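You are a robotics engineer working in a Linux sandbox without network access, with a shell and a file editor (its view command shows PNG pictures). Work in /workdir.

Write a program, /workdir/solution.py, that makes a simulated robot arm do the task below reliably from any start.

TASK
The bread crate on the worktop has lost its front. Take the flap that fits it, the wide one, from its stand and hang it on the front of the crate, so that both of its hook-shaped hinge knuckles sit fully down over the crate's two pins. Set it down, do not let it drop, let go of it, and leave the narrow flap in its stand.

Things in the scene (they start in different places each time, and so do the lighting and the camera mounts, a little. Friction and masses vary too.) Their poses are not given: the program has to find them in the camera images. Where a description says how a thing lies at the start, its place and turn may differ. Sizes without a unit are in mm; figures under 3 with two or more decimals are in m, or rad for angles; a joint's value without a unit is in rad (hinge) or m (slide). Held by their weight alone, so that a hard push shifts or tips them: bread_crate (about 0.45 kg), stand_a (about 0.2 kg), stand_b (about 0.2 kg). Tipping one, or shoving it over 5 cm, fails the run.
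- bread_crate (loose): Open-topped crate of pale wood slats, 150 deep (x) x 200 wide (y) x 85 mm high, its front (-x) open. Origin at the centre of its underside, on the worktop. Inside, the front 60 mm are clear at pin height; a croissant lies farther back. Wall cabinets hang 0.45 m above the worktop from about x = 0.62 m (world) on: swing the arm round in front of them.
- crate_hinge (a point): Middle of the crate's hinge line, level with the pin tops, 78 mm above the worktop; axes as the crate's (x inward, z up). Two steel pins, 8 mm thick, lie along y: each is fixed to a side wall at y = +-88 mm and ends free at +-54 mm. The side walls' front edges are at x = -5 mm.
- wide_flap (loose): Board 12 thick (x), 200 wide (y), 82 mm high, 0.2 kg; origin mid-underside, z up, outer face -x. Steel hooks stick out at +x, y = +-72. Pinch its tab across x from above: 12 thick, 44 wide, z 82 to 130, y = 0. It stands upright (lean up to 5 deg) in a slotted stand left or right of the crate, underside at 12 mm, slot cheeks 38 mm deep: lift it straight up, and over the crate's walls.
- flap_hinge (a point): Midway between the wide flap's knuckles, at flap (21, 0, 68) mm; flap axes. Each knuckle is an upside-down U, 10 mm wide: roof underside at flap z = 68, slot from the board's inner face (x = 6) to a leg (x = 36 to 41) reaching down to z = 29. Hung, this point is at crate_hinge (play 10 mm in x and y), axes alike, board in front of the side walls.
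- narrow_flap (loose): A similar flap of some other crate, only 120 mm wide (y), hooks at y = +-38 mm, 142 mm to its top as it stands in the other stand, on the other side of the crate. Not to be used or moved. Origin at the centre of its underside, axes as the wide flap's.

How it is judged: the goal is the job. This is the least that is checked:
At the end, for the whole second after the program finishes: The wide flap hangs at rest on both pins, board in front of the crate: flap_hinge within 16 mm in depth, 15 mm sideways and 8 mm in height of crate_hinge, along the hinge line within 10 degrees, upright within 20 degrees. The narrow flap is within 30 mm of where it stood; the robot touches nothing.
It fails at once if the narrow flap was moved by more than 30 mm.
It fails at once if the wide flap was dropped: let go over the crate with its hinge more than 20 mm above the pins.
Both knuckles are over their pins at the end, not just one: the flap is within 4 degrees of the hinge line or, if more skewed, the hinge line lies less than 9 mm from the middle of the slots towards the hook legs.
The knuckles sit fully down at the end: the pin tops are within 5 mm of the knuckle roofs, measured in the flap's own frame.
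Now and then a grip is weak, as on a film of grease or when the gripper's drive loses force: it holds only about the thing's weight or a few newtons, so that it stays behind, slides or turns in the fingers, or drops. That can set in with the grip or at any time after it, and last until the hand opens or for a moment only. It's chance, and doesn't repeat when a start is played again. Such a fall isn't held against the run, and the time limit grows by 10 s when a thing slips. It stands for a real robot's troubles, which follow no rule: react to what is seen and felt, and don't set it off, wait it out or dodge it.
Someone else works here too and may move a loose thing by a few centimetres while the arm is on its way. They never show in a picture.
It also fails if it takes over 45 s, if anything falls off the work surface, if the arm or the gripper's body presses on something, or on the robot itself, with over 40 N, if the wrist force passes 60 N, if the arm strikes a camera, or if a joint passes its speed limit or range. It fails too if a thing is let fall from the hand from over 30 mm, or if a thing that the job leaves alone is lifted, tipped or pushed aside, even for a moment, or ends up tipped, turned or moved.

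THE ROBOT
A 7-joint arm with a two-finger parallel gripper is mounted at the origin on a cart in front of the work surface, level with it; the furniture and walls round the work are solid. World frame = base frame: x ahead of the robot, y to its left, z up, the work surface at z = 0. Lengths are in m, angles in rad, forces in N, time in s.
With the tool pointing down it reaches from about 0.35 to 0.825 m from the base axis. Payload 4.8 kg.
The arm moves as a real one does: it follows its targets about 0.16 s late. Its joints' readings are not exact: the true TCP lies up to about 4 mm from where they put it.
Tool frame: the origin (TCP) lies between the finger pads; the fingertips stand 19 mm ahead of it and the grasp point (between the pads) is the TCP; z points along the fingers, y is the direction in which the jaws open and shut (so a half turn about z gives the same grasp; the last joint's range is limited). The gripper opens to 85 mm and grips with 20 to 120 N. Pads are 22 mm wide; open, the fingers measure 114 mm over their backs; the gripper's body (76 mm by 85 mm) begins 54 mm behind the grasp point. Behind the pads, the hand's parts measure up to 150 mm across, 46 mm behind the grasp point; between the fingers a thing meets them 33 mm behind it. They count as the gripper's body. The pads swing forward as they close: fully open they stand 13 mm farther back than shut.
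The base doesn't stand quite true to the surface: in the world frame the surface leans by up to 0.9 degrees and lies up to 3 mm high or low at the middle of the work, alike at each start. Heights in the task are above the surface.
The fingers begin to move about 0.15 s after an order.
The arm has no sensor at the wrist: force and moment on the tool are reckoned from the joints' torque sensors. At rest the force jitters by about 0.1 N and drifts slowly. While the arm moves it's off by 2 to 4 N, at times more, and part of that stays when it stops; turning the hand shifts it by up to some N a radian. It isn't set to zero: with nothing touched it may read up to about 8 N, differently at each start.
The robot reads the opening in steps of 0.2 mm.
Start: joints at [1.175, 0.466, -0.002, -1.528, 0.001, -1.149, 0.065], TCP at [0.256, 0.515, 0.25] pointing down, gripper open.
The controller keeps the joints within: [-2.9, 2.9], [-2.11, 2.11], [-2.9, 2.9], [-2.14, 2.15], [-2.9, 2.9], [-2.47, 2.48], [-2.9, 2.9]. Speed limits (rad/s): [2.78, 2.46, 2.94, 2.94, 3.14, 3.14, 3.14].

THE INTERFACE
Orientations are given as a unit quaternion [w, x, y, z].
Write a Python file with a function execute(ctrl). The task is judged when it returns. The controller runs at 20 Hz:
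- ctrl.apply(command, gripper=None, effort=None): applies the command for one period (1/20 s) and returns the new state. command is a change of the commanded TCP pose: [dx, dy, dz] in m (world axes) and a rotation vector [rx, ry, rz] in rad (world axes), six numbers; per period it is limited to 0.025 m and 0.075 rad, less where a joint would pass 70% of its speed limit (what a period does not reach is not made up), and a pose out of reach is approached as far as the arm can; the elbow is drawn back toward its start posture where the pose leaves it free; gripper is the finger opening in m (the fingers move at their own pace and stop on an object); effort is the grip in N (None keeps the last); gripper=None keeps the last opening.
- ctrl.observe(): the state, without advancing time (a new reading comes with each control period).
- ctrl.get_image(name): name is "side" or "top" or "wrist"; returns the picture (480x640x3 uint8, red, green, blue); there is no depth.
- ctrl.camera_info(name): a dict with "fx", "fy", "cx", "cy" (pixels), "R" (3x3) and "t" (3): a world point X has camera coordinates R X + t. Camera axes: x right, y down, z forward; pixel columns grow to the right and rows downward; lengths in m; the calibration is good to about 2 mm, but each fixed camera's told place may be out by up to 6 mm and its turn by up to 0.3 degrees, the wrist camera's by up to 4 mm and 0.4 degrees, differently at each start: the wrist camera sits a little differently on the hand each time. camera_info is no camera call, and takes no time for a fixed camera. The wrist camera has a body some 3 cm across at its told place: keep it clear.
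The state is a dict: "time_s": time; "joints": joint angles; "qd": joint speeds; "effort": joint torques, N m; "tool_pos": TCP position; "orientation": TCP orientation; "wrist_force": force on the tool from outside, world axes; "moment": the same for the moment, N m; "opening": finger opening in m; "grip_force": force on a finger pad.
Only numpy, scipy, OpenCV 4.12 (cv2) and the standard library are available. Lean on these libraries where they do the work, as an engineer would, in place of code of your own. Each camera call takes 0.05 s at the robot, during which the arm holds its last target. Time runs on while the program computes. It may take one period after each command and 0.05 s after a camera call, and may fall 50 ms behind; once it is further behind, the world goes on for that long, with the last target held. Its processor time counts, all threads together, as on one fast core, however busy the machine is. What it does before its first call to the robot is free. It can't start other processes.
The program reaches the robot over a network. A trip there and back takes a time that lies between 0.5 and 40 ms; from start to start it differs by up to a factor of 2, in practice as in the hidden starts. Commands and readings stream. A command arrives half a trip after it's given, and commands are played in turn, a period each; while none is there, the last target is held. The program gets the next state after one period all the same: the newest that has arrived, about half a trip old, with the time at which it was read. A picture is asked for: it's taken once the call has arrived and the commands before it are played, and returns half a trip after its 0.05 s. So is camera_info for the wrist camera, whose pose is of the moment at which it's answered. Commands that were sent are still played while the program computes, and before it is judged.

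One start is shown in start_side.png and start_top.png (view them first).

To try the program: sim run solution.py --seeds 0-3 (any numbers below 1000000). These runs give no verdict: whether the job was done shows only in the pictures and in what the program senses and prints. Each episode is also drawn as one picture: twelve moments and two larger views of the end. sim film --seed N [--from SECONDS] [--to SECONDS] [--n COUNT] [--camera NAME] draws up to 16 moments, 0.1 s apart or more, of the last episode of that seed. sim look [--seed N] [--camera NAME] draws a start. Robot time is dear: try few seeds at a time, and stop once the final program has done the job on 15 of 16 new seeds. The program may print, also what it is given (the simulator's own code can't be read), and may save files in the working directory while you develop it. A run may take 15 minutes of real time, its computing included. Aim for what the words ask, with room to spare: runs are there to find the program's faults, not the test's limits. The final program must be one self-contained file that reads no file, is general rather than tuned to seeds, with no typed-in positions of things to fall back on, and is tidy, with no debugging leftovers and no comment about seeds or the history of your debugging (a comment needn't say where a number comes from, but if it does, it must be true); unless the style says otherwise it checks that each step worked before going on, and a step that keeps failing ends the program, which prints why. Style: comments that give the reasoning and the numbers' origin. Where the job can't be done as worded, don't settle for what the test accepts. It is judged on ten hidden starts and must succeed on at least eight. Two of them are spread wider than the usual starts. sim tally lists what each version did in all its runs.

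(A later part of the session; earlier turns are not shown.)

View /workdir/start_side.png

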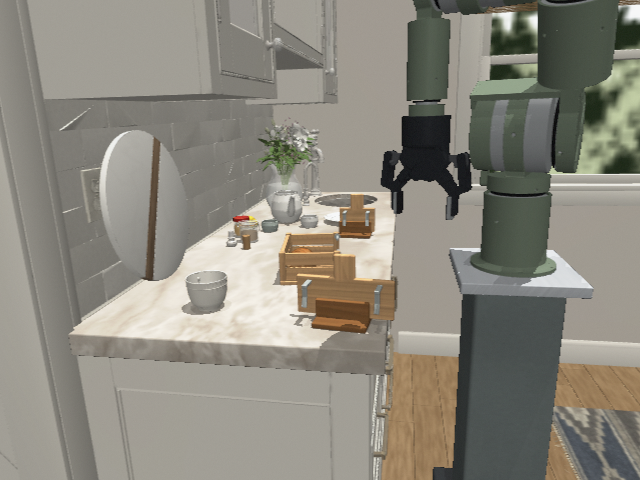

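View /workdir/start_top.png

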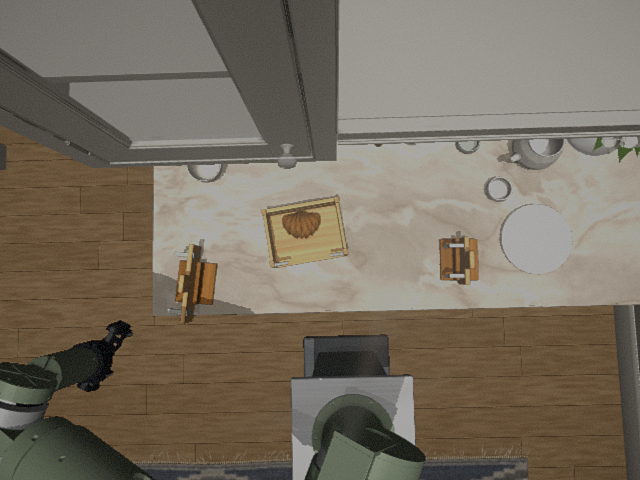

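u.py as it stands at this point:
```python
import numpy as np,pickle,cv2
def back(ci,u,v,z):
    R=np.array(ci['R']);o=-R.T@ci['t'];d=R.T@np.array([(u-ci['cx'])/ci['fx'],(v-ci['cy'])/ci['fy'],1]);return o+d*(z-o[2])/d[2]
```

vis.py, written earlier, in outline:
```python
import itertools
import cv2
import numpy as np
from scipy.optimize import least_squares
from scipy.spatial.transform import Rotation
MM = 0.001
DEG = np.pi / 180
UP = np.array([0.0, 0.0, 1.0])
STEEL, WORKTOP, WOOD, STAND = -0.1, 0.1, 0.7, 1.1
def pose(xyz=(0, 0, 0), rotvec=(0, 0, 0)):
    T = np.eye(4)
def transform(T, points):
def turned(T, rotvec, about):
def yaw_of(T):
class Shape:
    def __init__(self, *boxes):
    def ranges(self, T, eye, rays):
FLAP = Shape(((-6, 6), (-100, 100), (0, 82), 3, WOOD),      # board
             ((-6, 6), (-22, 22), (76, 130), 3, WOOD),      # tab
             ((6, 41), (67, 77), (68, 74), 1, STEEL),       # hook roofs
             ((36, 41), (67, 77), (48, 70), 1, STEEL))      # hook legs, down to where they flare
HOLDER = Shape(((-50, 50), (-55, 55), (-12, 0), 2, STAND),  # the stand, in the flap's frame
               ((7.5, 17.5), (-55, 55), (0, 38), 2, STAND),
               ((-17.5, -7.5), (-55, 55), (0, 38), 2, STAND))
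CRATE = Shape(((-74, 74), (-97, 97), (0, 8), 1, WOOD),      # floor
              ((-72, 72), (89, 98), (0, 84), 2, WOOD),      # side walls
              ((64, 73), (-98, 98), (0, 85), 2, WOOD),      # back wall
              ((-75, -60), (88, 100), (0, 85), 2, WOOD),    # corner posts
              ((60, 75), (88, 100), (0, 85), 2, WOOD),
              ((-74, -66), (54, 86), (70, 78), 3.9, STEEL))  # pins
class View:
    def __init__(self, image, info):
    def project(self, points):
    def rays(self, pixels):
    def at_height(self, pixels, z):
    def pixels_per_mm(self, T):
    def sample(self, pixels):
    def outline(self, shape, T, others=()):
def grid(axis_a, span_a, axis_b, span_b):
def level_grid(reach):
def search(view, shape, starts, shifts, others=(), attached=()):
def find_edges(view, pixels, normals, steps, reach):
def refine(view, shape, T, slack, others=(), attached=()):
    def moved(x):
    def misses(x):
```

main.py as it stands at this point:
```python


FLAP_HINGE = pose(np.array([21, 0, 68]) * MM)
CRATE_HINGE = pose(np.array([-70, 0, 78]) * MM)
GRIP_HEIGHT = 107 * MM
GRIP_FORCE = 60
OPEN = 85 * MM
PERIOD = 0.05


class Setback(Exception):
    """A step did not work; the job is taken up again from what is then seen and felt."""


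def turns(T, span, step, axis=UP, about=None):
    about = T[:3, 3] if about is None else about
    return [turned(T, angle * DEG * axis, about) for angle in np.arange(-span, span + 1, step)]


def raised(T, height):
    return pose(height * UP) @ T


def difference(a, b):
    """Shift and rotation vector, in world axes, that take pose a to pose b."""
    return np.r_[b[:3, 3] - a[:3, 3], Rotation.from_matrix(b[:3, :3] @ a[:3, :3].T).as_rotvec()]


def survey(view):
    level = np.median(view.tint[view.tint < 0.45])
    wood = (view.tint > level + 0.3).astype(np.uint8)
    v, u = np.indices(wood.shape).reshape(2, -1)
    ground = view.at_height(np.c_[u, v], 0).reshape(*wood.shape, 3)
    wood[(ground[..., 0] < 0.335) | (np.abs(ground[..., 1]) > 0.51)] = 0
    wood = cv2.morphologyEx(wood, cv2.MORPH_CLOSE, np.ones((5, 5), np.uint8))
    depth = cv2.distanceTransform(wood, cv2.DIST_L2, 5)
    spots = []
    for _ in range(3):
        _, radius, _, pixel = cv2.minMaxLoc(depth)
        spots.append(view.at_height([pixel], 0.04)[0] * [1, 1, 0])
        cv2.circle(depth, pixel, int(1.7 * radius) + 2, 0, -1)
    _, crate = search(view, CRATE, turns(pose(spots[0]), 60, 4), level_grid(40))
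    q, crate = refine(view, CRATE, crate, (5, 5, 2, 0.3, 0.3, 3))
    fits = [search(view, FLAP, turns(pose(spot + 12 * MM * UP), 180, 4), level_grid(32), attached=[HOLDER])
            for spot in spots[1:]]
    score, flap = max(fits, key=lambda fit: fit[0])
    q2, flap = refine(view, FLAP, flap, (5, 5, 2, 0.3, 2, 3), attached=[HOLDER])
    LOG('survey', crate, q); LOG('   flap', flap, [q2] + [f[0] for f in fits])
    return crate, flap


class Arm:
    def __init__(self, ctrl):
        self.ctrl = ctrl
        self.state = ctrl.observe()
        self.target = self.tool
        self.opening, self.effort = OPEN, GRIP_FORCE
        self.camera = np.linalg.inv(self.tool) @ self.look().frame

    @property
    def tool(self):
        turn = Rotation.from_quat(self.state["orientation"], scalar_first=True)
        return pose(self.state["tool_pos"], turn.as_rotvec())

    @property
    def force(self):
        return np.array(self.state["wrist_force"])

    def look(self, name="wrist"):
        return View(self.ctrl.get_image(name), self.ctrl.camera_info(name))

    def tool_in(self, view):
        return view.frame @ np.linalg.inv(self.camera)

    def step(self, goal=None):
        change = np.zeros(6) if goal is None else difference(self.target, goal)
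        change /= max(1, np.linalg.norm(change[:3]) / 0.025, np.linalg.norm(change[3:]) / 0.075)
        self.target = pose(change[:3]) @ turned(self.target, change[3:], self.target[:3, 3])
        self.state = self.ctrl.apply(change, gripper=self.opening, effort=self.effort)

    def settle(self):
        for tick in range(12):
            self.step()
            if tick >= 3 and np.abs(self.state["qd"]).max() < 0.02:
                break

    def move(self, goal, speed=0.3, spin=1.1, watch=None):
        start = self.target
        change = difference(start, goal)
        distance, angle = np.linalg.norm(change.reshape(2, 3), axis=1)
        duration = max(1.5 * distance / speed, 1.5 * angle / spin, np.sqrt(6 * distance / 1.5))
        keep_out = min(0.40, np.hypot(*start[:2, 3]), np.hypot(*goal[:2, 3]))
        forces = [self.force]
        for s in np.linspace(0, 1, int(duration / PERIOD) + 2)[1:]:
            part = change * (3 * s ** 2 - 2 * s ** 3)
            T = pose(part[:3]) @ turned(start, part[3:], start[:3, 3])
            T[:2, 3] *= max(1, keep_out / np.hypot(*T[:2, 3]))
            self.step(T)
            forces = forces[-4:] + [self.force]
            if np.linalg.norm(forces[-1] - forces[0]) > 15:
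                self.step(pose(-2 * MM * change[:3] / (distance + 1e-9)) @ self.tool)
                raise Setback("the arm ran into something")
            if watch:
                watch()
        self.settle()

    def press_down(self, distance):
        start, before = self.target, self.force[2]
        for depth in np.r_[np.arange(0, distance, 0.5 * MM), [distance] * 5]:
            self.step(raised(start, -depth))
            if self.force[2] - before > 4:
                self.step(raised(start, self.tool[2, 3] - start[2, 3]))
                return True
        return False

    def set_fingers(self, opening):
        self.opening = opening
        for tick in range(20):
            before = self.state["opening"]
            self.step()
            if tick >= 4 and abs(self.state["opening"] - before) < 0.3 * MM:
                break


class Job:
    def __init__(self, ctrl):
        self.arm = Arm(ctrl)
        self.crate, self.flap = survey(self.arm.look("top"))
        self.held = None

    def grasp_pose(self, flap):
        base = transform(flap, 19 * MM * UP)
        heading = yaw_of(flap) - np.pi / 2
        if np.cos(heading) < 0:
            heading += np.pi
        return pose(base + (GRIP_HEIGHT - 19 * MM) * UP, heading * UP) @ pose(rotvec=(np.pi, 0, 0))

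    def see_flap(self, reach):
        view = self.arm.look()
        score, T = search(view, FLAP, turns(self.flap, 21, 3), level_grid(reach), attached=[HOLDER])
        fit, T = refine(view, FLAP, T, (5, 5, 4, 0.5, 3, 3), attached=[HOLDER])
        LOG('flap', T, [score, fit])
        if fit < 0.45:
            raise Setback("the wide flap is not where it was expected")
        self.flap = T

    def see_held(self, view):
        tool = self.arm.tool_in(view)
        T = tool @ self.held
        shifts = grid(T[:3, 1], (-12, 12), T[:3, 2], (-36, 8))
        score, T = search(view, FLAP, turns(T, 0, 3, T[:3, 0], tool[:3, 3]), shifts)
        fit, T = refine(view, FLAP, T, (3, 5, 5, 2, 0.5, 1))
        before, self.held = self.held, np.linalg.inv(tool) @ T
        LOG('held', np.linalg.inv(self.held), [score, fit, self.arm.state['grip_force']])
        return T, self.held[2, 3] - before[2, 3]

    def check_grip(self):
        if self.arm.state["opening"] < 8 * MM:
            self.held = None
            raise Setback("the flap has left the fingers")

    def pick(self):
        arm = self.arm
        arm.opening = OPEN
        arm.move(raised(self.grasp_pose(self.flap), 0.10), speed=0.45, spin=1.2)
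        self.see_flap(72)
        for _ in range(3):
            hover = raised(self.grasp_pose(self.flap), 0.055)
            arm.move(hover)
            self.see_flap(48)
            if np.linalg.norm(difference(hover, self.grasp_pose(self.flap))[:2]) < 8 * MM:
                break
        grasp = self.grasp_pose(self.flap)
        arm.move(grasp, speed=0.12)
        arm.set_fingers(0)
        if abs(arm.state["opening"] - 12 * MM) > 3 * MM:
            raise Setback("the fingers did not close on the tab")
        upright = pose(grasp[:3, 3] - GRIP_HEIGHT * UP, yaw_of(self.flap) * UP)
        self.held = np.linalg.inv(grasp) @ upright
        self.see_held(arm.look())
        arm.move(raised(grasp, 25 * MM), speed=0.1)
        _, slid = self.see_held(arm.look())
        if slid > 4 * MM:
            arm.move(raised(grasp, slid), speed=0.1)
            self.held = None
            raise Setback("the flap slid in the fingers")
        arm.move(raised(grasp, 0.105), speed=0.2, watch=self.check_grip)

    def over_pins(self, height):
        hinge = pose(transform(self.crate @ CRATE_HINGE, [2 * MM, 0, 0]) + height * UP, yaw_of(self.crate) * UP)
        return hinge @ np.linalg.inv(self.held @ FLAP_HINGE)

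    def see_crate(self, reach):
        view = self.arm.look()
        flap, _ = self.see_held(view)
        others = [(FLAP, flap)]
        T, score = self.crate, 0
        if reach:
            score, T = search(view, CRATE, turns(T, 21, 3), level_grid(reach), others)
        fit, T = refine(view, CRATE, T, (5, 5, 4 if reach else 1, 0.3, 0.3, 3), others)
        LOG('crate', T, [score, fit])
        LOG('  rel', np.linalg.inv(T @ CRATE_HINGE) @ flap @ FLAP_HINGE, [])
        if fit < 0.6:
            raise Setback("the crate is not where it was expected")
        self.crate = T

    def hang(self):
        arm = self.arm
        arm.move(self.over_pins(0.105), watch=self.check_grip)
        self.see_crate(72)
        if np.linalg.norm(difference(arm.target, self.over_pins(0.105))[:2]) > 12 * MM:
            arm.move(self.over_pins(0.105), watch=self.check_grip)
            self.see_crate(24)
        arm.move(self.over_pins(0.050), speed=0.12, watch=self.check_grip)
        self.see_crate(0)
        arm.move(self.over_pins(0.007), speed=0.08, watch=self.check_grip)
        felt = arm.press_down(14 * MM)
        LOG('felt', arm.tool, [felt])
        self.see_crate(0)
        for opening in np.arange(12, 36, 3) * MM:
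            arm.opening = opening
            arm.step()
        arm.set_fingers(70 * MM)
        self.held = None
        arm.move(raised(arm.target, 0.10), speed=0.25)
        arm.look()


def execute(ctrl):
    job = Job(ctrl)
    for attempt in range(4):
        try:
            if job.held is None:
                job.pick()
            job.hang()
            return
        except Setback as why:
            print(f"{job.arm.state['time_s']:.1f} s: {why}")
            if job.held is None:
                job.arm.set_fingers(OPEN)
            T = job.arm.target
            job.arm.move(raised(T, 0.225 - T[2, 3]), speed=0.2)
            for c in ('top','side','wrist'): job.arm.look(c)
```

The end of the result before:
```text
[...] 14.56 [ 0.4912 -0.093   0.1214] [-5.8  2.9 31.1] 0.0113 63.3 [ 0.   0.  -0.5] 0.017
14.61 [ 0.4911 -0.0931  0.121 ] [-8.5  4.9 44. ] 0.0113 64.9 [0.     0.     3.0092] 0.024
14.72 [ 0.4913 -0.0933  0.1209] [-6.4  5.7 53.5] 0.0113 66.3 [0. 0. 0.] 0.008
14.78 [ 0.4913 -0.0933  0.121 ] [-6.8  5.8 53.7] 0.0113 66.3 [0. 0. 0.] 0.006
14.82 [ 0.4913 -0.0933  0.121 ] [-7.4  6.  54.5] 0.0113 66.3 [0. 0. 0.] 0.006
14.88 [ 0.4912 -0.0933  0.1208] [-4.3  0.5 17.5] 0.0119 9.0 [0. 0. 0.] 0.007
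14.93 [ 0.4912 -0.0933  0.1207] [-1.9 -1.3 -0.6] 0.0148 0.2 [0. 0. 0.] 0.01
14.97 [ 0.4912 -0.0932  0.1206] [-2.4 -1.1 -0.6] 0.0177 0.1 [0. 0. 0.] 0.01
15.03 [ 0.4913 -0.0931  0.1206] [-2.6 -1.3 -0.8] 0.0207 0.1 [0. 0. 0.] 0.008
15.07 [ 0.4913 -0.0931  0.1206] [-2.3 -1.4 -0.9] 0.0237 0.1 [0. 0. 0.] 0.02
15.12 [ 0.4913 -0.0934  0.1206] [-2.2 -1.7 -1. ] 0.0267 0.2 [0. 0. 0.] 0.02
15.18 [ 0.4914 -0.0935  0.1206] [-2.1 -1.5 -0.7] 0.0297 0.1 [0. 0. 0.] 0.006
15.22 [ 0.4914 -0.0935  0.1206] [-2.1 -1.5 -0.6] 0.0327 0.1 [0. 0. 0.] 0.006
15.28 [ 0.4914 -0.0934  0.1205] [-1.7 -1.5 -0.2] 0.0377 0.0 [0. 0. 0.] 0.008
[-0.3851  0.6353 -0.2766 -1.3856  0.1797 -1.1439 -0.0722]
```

```bash
cd /workdir; cat > fk.py <<'E'
import pickle,numpy as np
from scipy.optimize import least_squares
from scipy.spatial.transform import Rotation as Ro
np.set_printoptions(precision=4,suppress=True,linewidth=200)
L,T=pickle.load(open('d/e0.pkl','rb'));S,I=pickle.load(open('d/126689.pkl','rb'))
St=(T+[s[0] for s in S])[::3]
Q=np.array([s['joints'] for s in St]);P=np.array([s['tool_pos'] for s in St]);R=Ro.from_quat([s['orientation'] for s in St],scalar_first=True)
import itertools
ax=np.array([[0,0,1],[0,1,0],[0,0,1],[0,-1,0],[0,0,1],[0,-1,0],[0,0,1.]])
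def rots(Q,ax):
    r=Ro.identity(len(Q));o=[]
    for i in range(7): r=r*Ro.from_rotvec(Q[:,i,None]*ax[i]);o.append(r)
    return o
if __name__=='__main__':
  o=rots(Q,ax);d=o[-1].inv()*R;print(d.mean().as_rotvec(),(d*d.mean().inv()).magnitude().max())
  M=[r.as_matrix() for r in o]
  # p = z0 + R1*(x,y) + R2*z + R3*(x,y)+R4*z+R5*(x,y)+R6*(x,z)
  cols={'z0':np.tile([0,0,1.],(len(Q),1)),'1y':M[0][:,:,1],'2z':M[1][:,:,2],'3x':M[2][:,:,0],'3y':M[2][:,:,1],'4z':M[3][:,:,2],'4x':M[3][:,:,0],'5y':M[4][:,:,1],'6x':M[5][:,:,0],'6z':M[5][:,:,2]}
  for keys in (list(cols),['z0','2z','4z','5y','6z'],['z0','2z','3y','4z','5y','6z'],['z0','2z','4z','6z']):
    A=np.stack([cols[k].ravel() for k in keys],1);x=np.linalg.lstsq(A,P.ravel(),rcond=None)[0];print(dict(zip(keys,x.round(4))),np.abs(A@x-P.ravel()).max())
E
python3 fk.py; python3 -c "
from u import *
L,T=pickle.load(open('d/e0.pkl','rb'));N={D['name']:D for D in L}
I=[cv2.resize(N[n][c][0][y:y+300,170:570,::-1],None,fx=2.4,fy=2.4,interpolation=cv2.INTER_CUBIC) for n in ('down','shut') for c,y in(('top',100),('side',0))]
cv2.imwrite('m.png',np.vstack([np.hstack(I[:2]),np.hstack(I[2:])]))"
```

View /workdir/m.png

```text
[-0.     -0.      3.1416] 8.623325416391477e-16
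{'z0': np.float64(0.3471), '1y': np.float64(0.1096), '2z': np.float64(0.4634), '3x': np.float64(-0.0), '3y': np.float64(-0.0833), '4z': np.float64(0.4012), '4x': np.float64(-0.0), '5y': np.float64(-0.0638), '6x': np.float64(0.0), '6z': np.float64(0.3466)} 8.326672684688674e-16
{'z0': np.float64(0.3742), '2z': np.float64(0.4779), '4z': np.float64(0.3726), '5y': np.float64(-0.0413), '6z': np.float64(0.3962)} 0.035388082567166024
{'z0': np.float64(0.3776), '2z': np.float64(0.4789), '3y': np.float64(0.025), '4z': np.float64(0.3734), '5y': np.float64(-0.0663), '6z': np.float64(0.3984)} 0.033550849942538374
{'z0': np.float64(0.0331), '2z': np.float64(0.3577), '4z': np.float64(0.4322), '6z': np.float64(-0.0844)} 0.053873982674229715
```

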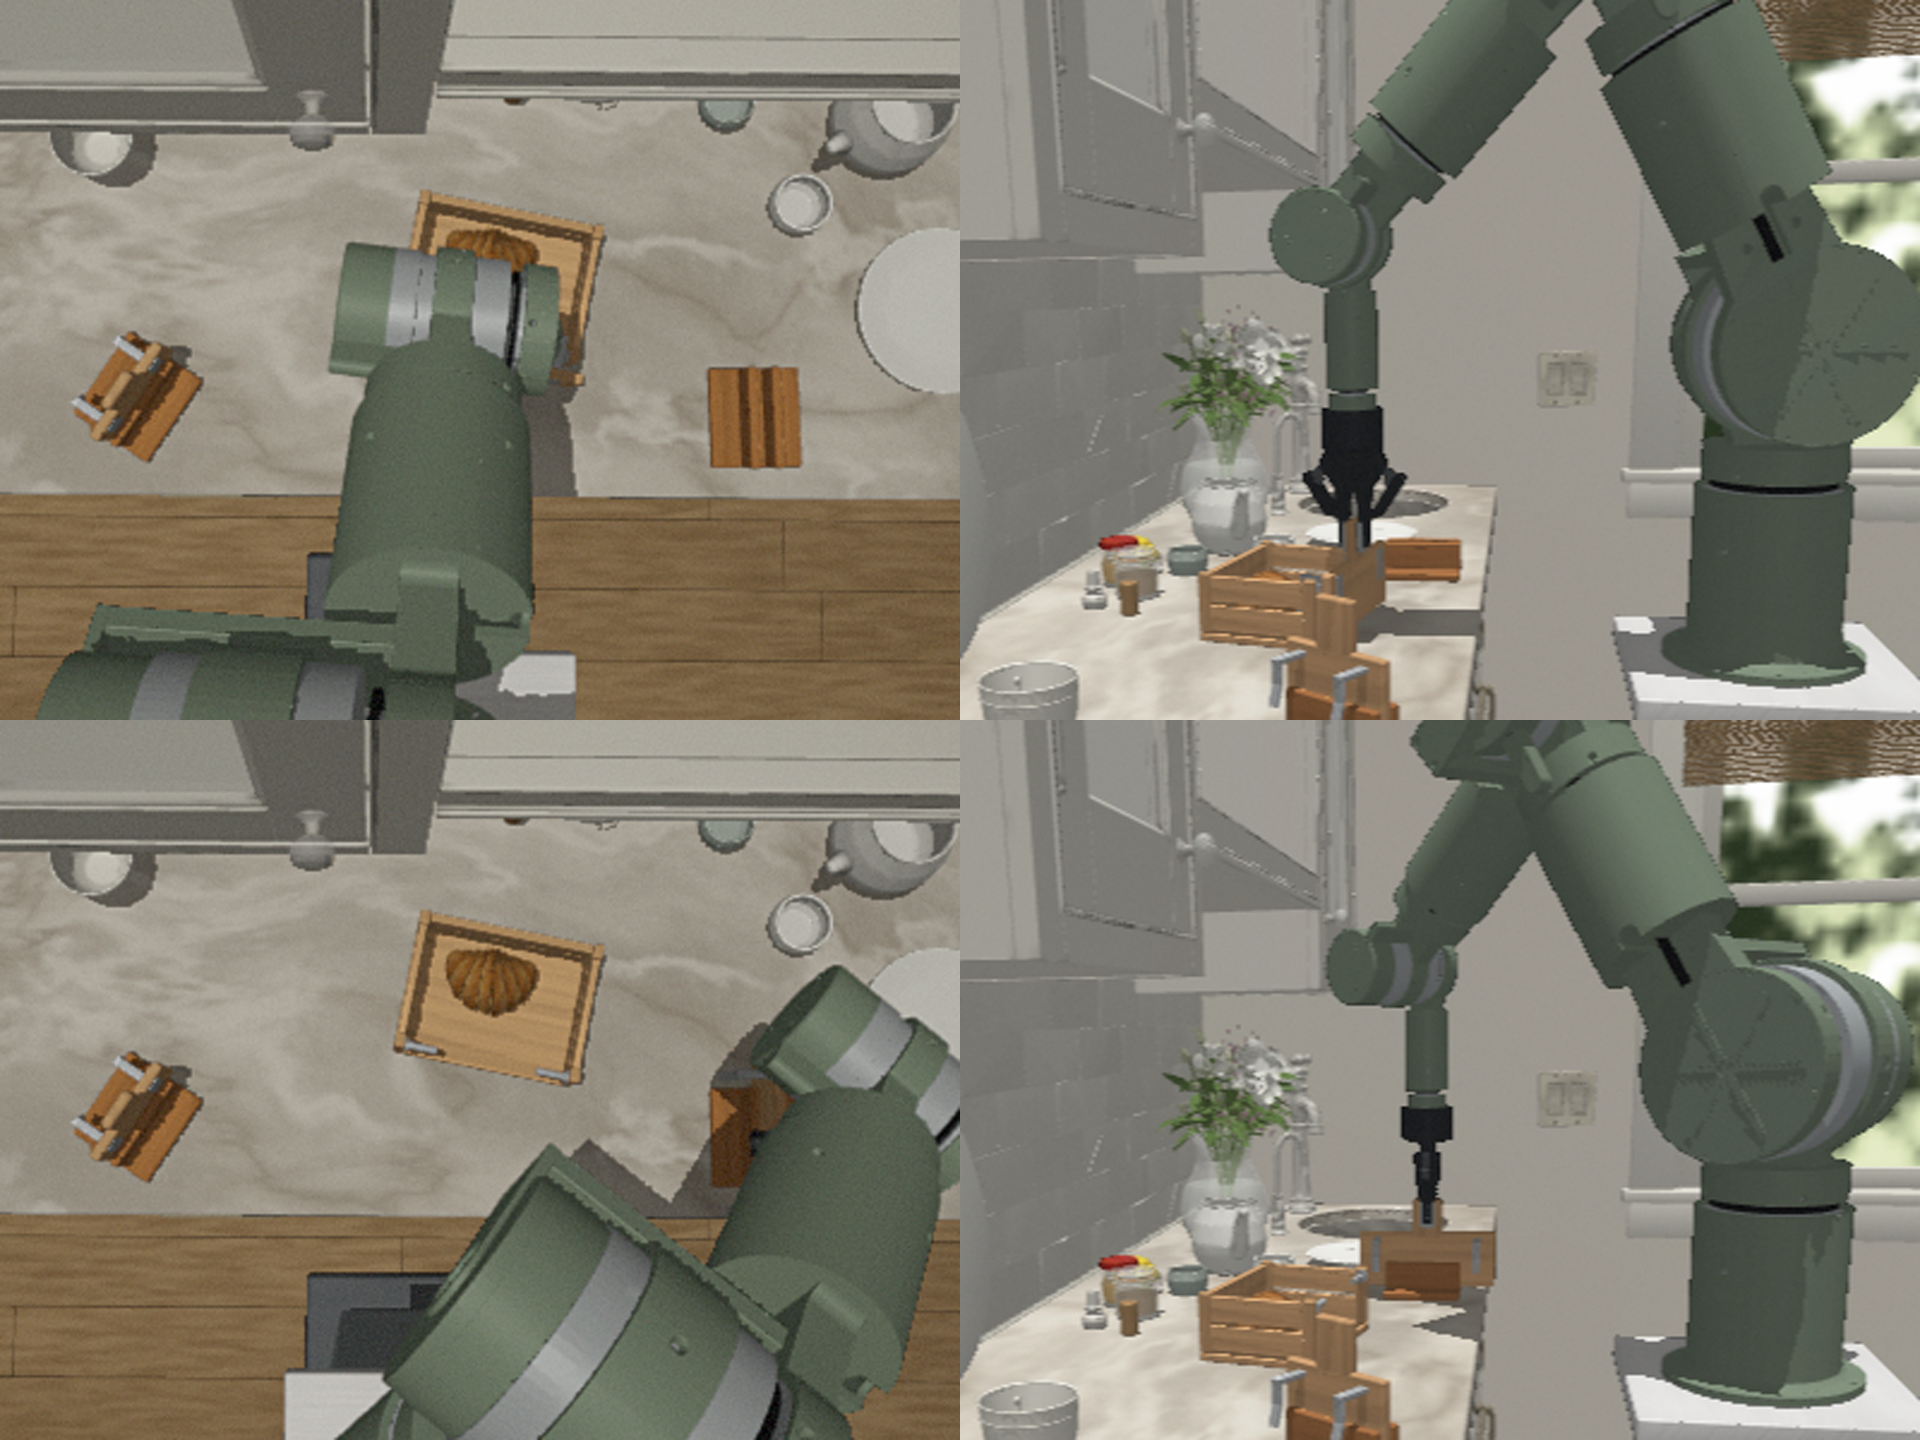

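```bash
cd /workdir; cat > t2.py <<'E'
from vis import *
import pickle
from fk import *
N={D['name']:D for D in L}
vt,vs=View(*N['down']['top']),View(*N['down']['side'])
def tri(a,b):
    h=cv2.triangulatePoints(vt.P,vs.P,np.array(a,float)[:,None],np.array(b,float)[:,None]);p=(h[:3]/h[3]).ravel();return p,vt.project(p)-a,vs.project(p)-b
print('knob',tri((300,156.3),(272,51.7)))
print('corner',tri((347,155),(270,103)))
print(vt.at_height([(347,155),(250,155),(400,141),(540,141),(300,162)],.45))
def hous(q):
    M=[r.as_matrix()[0] for r in rots(np.array(q)[None],ax)]
    W=np.array([0,0,.3471])+.1096*M[0][:,1]+.4634*M[1][:,2]-.0833*M[2][:,1]+.4012*M[3][:,2]-.0638*M[4][:,1]
    a=M[4][:,1];return W,a
for s in St[::8]:
    W,a=hous(s['joints']);print(round(s['time_s'],1),s['tool_pos'],np.round(np.degrees([np.arctan2(-a[0],a[1]),np.arctan2(W[1],W[0])]),1),round(W[0]+max(.145*a[0],0)+.05*np.sqrt(1-a[0]**2),3))
E
python3 t2.py
```

```text
knob (array([0.5935, 0.1069, 0.568 ]), array([0.1947, 0.667 ]), array([-0.524 , -0.0993]))
corner (array([0.6252, 0.0258, 0.4516]), array([0.0268, 0.0973]), array([-0.0796, -0.0136]))
[[ 0.6258  0.0258  0.45  ]
 [ 0.6252  0.2056  0.45  ]
 [ 0.6526 -0.0728  0.45  ]
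 [ 0.6534 -0.3334  0.45  ]
 [ 0.6123  0.1128  0.45  ]]
0.2 [0.2559 0.5144 0.2496] [67.2 63.5] 0.276
1.4 [0.3497 0.3649 0.2635] [46.3 46.3] 0.383
2.7 [0.4206 0.2518 0.27  ] [29.8 30.9] 0.464
3.9 [0.4411 0.1208 0.2721] [13.8 15.6] 0.489
5.1 [ 0.4675 -0.0552  0.2713] [-11.1  -6.6] 0.544
6.5 [ 0.4666 -0.0562  0.2711] [-7.6 -6.8] 0.535
7.7 [ 0.453  -0.0564  0.2713] [-4.  -7.1] 0.513
8.9 [ 0.446  -0.0733  0.2713] [-5.8 -9.2] 0.51
10.1 [ 0.4062 -0.2978  0.2688] [-34.6 -36.2] 0.53
11.6 [ 0.407  -0.3614  0.2166] [-40.  -41.5] 0.536
12.8 [ 0.4045 -0.3579  0.1215] [-40.3 -41.5] 0.538
14.1 [ 0.4065 -0.359   0.1227] [-40.  -41.5] 0.537
15.5 [ 0.4066 -0.3591  0.2122] [-39.1 -41.5] 0.536
16.9 [ 0.4108 -0.3462  0.2438] [-37.4 -40. ] 0.539
18.1 [ 0.4464 -0.178   0.2442] [-20.8 -21.5] 0.545
19.2 [ 0.4693 -0.0563  0.2448] [-6.6 -6.6] 0.535
20.8 [ 0.4702 -0.0513  0.1812] [-6.8 -6.3] 0.536
22.1 [ 0.4692 -0.0522  0.1494] [-6.6 -6.3] 0.536
23.3 [ 0.4697 -0.0527  0.122 ] [-6.6 -6.3] 0.536
24.7 [ 0.4691 -0.0516  0.1208] [-6.6 -6.3] 0.536
25.9 [ 0.4691 -0.0524  0.2413] [-4.4 -6.3] 0.53
1.8 [0.3223 0.276  0.2441] [41.9 40.6] 0.358
3.0 [ 0.4476 -0.2118  0.2254] [-32.7 -25.3] 0.567
4.2 [ 0.4935 -0.35    0.2214] [-39.4 -35.4] 0.623
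5.6 [ 0.4942 -0.3367  0.1782] [-35.8 -34.3] 0.618
6.8 [ 0.4956 -0.338   0.1245] [-34.3 -34.3] 0.618
8.0 [ 0.4928 -0.3364  0.1452] [-32.8 -34.3] 0.614
9.3 [ 0.4957 -0.3381  0.2254] [-31.6 -34.3] 0.613
10.5 [ 0.4918 -0.1618  0.2268] [-17.9 -18.2] 0.584
11.9 [ 0.4905 -0.0999  0.2185] [-11.7 -11.8] 0.563
13.2 [ 0.4914 -0.0934  0.1502] [-11.3 -11.1] 0.565
14.4 [ 0.4917 -0.0927  0.1245] [-11.4 -11.2] 0.566
15.6 [ 0.4907 -0.0933  0.1217] [-11.  -11.2] 0.565
```

```bash
cd /workdir; python3 - <<'E'
s=open('main.py').read()
s=s.replace("GRIP_HEIGHT = 107","GRIP_HEIGHT = 108")
s=s.replace("class Arm:",'''def overreach(tool):
    wrist = transform(tool, [0, 0, -0.347])
    bearing = np.arctan2(wrist[1], wrist[0]) - 7 * DEG
    axis = wrist + np.linspace(0, 0.13, 14)[:, None] * [-np.sin(bearing), np.cos(bearing), 0]
    off_knob = np.sum((axis[:, 1:] - [0.107, 0.568]) ** 2, 1)
    limit = np.minimum(0.62 - 0.05, 0.593 - 0.066 + off_knob / (2 * 0.066))
    return np.max(axis[:, 0] - limit) + 5 * MM


class Arm:''')
s=s.replace('''            self.step()
            if tick >= 3 and np.abs(self.state["qd"]).max() < 0.02:
                break''','''            before = self.tool
            self.step()
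            if tick >= 3 and np.linalg.norm(difference(before, self.tool) * [1, 1, 1, .3, .3, .3]) < 0.5 * MM:
                break''')
s=s.replace("            self.step(T)\n","            T[0, 3] -= max(0, overreach(T))\n            self.step(T)\n")
s=s.replace("np.arange(0, distance, 0.5 * MM), [distance] * 5]","np.arange(0, distance, 0.22 * MM), [distance] * 5]")
s=s.replace("before > 4:","before > 3.5:").replace("self.tool[2, 3] - start[2, 3]))","self.tool[2, 3] + 0.5 * MM - start[2, 3]))")
s=s.replace('''        return pose(base + (GRIP_HEIGHT - 19 * MM) * UP, heading * UP) @ pose(rotvec=(np.pi, 0, 0))
''','''        plumb = pose(base + (GRIP_HEIGHT - 19 * MM) * UP, heading * UP) @ pose(rotvec=(np.pi, 0, 0))
        for tilt in np.arange(0, 26, 2) * DEG:
            grasp = plumb @ pose(rotvec=(0, tilt, 0))
            if max(overreach(grasp), overreach(raised(grasp, 0.105))) < -5 * MM:
                break
        return grasp
''')
a=s.index("        hinge = pose(transform(self.crate");b=s.index("    def see_crate")
s=s[:a]+'''        hinge = pose((self.crate @ CRATE_HINGE)[:3, 3], yaw_of(self.crate) * UP)
        flap = hinge @ pose((-1 * MM, 0, 0), (0, -4 * DEG, 0)) @ pose(height * UP) @ np.linalg.inv(FLAP_HINGE)
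        return flap @ np.linalg.inv(self.held)

'''+s[b:]
s=s.replace('''        arm.move(self.over_pins(0.007), speed=0.08, watch=self.check_grip)
        felt = arm.press_down(14 * MM)''','''        arm.effort = 20
        arm.move(self.over_pins(0.006), speed=0.07, watch=self.check_grip)
        felt = arm.press_down(13 * MM)''')
s=s.replace("        arm.opening = OPEN\n","        arm.opening, arm.effort = OPEN, GRIP_FORCE\n")
s=s.replace("        arm.move(raised(arm.target, 0.10), speed=0.25)\n","        arm.move(raised(arm.target, 0.10), speed=0.25)\n")
open('main.py','w').write(s)
E
cat vis.py main.py wrap.py > dev.py; rm d/*.txt; sim run dev.py --seeds 1,2,4,5; tail -n 40 $(ls -tr d/*.txt)
```

```text
seed 1: ran (18.84 s, 0.69 s of it while the program computed)
  peaks (forces smoothed over 0.04 s; joint_speed as a share of its limit): {'wrist_N': 5.63, 'joint_speed': 0.55}
  printed:
    log 071909 end 17.5 min grip [58.1]
seed 2: ran (19.84 s, 0.79 s of it while the program computed)
  peaks (forces smoothed over 0.04 s; joint_speed as a share of its limit): {'wrist_N': 6.14, 'joint_speed': 0.44}
  printed:
    log 156003 end 18.5 min grip [58.3]
seed 4: ran (18.72 s, 0.65 s of it while the program computed)
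  peaks (forces smoothed over 0.04 s; joint_speed as a share of its limit): {'wrist_N': 12.16, 'joint_speed': 0.47}
  printed:
    log 161525 end 17.4 min grip [58.2]
seed 5: ran (17.44 s, 0.7 s of it while the program computed)
  peaks (forces smoothed over 0.04 s; joint_speed as a share of its limit): {'wrist_N': 5.27, 'joint_speed': 0.18}
  printed:
    log 088483 end 16.1 min grip [37.2]
seed 1 drawn, picture: /workdir/pics/film_10_1.png
seed 2 drawn, picture: /workdir/pics/film_10_2.png
seed 4 drawn, picture: /workdir/pics/film_10_4.png
seed 5 drawn, picture: /workdir/pics/film_10_5.png
4 run
==> d/071909.txt <==
  0.5 survey   [555.9  25.9   0.1] [ 0.   0.1 10.1] 0.99
  0.5    flap  [ 521.9 -287.9   11.6] [  0.    1.1 100.9] [0.9  0.63 0.33]
  4.1 flap     [ 526.1 -286.6   14.3] [ -0.    0.2 102. ] [0.73 0.82]
  5.3 flap     [ 527.  -287.3   15.1] [ -0.1   0.  101.9] [0.73 0.74]
  7.1 held     [ -2.9 -18.4 124. ] [179.3  -9.  -89.2] [ 0.25  0.48 58.42]
  7.8 held     [ -3.6  -3.8 113.1] [179.3  -9.9 -89.3] [ 0.65  0.57 58.21]
 11.6 held     [ -3.7  -2.  110.8] [179.8  -8.5 -89.6] [ 0.89  0.97 58.27]
 11.7 crate    [564.1  25.9   0.9] [ 0.   0.1 10.9] [0.76 0.88]
 11.7   rel    [-15.9   1.  106. ] [-1.7 -3.7 -0.4] []
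 12.8 held     [ -3.8  -2.1 108.4] [179.9  -8.6 -89.7] [ 0.86  0.94 58.31]
 12.8 crate    [563.7  26.2   1.2] [ 0.1  0.1 11.1] [0.   0.82]
 12.8   rel    [-5.   0.1 50.9] [-0.  -3.8 -0.1] []
 15.4 felt     [467.4   5.6 119.2] [-176.    -8.7  -79.3] [1.]
 15.5 held     [ -3.9  -1.8 107.4] [179.9  -8.9 -89.7] [ 0.85  0.93 59.26]
 15.5 crate    [563.6  25.5   1.2] [ 0.1  0.2 11.1] [0.   0.85]
 15.5   rel    [-0.8  1.   2.1] [ 0.2 -4.1 -0.1] []

==> d/088483.txt <==
  0.5 survey   [543.3 -39.3  -0. ] [ 0.   0.  -5.2] 0.91
  0.5    flap  [453.7 174.9  11.8] [ 0.  -1.2 55.1] [0.73 0.57 0.3 ]
  3.4 flap     [453.6 175.5  11.5] [-0.2 -0.1 55.7] [0.7  0.84]
  4.6 flap     [454.9 175.6  11.9] [-0.3 -0.1 55.6] [0.76 0.79]
  6.7 held     [  0.1  -0.1 109.1] [-179.3    0.6  -90.3] [ 0.53  0.56 58.28]
  7.5 held     [ -0.    0.1 107.9] [-179.2    0.6  -90.3] [ 0.53  0.51 37.28]
 10.7 held     [ -0.4   0.7 105.6] [-179.4   -0.3  -90.1] [ 0.79  0.89 37.24]
 10.8 crate    [545.9 -38.4  -1.4] [ 0.   0.1 -4.5] [0.56 0.86]
 10.8   rel    [-10.5   0.8 109.3] [ 0.9 -4.4 -1.1] []
 11.9 held     [ -0.4   0.8 105.8] [-179.5   -0.5  -90.1] [ 0.84  0.84 37.27]
 11.9 crate    [546.2 -38.3  -1.4] [ 0.   0.1 -4.4] [0.   0.86]
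 11.9   rel    [-5.3 -0.2 48.7] [-0.  -3.9  0. ] []
 13.9 felt     [451.6 -29.7 116.8] [-175.5   -0.5  -94.6] [1.]
 14.0 held     [ -0.2   0.  108. ] [-179.6   -0.1  -90.3] [ 0.83  0.87 38.04]
 14.0 crate    [545.9 -38.6  -1.4] [ 0.   0.1 -4.4] [0.   0.88]
 14.0   rel    [-0.8  1.4  1.6] [-0.5 -4.2  0.1] []

==> d/156003.txt <==
  0.6 survey   [564.9 -70.5   0.8] [-0.   0.1 -9.5] 0.99
  0.6    flap  [ 513.9 -253.7   11.9] [-0.   0.2 73.6] [0.87 0.6  0.29]
  4.1 flap     [ 508.8 -247.9   13. ] [-0.1 -0.2 74.2] [0.75 0.88]
  5.2 flap     [ 509.6 -248.3   13.3] [-0.3 -0.1 74.1] [0.74 0.83]
  7.0 held     [ -0.3 -10.4 111.3] [-179.6   -4.5  -90. ] [ 0.58  0.54 58.27]
  7.8 held     [ -0.5 -10.5 108.8] [-179.5   -4.9  -90. ] [ 0.6   0.48 58.3 ]
 11.2 held     [ -0.7  -0.6 106.6] [-179.3   -4.   -90.1] [ 0.78  0.98 58.34]
 11.3 crate    [561.6 -64.1  -0.7] [ 0.1  0.1 -9. ] [0.5  0.97]
 11.3   rel    [ -4.3 -13.7 109.5] [-1.1 -3.9 -0.3] []
 12.2 held     [ -0.6  -1.2 108.5] [-179.4   -3.1  -90.1] [ 0.88  0.94 58.32]
 12.3 crate    [561.4 -64.7  -1. ] [ 0.1  0.2 -8.9] [0.73 0.86]
 12.3   rel    [ -8.9   3.5 102.9] [-0.9 -4.2  0. ] []
 13.6 held     [ -0.5  -1.5 109.4] [-179.4   -2.5  -90.1] [ 0.91  0.98 58.32]
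 13.6 crate    [561.4 -64.1  -0.9] [ 0.1  0.3 -8.9] [0.   0.84]
 13.6   rel    [-4.7  0.3 49.6] [-0.6 -4.3  0. ] []
 16.3 felt     [467.2 -50.4 117.9] [-175.4   -2.6  -99.2] [1.]
 16.4 held     [ -0.6  -1.4 108.5] [-179.4   -2.4  -90.1] [ 0.92  0.99 59.14]
 16.4 crate    [561.9 -64.4  -0.9] [ 0.1  0.3 -8.9] [0.   0.88]
 16.4   rel    [-1.8  0.6  1.5] [-0.3 -4.3 -0. ] []

==> d/161525.txt <==
  0.6 survey   [625.2 -70.9  -0.3] [ -0.   0. -10.] 1.0
  0.6    flap  [ 539.9 -268.2   11.9] [ 0.   0.6 69.4] [0.8  0.55 0.34]
  4.1 flap     [ 551.3 -264.2   11.1] [ 0.  -0.6 71. ] [0.59 0.78]
  5.1 flap     [ 552.1 -265.5   12. ] [-0.  -0.3 70.9] [0.67 0.75]
  7.2 held     [ -1.   -1.  109.6] [-179.6  -11.1  -90.3] [ 0.62  0.7  58.27]
  8.0 held     [ -1.1  -1.1 108.8] [-179.5  -11.   -90.4] [ 0.59  0.7  58.22]
 11.5 held     [ -1.   -1.1 108.4] [-179.5  -11.2  -90.4] [ 0.76  0.94 58.24]
 11.7 crate    [632.8 -68.6  -2.9] [ 0.1  0.2 -8.9] [0.67 0.88]
 11.7   rel    [-12.5   0.2 110.8] [ 0.2 -4.5 -1.1] []
 12.7 held     [ -1.1  -0.9 107.7] [-179.4  -11.3  -90.4] [ 0.78  0.89 58.23]
 12.7 crate    [634.  -68.8  -2.8] [ 0.1  0.2 -8.8] [0.   0.87]
 12.7   rel    [-6.8 -0.2 48.7] [-0.3 -4.  -0.1] []
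 15.1 felt     [539.4 -55.  116.2] [-175.3  -11.4 -100. ] [1.]
 15.2 held     [ -1.1  -0.9 107.5] [-179.5  -11.5  -90.4] [ 0.75  0.9  60.22]
 15.2 crate    [633.7 -69.4  -2.8] [ 0.1  0.3 -8.6] [0.   0.86]
 15.2   rel    [-0.8  1.2  2.8] [-0.  -4.3 -0.1] []
```

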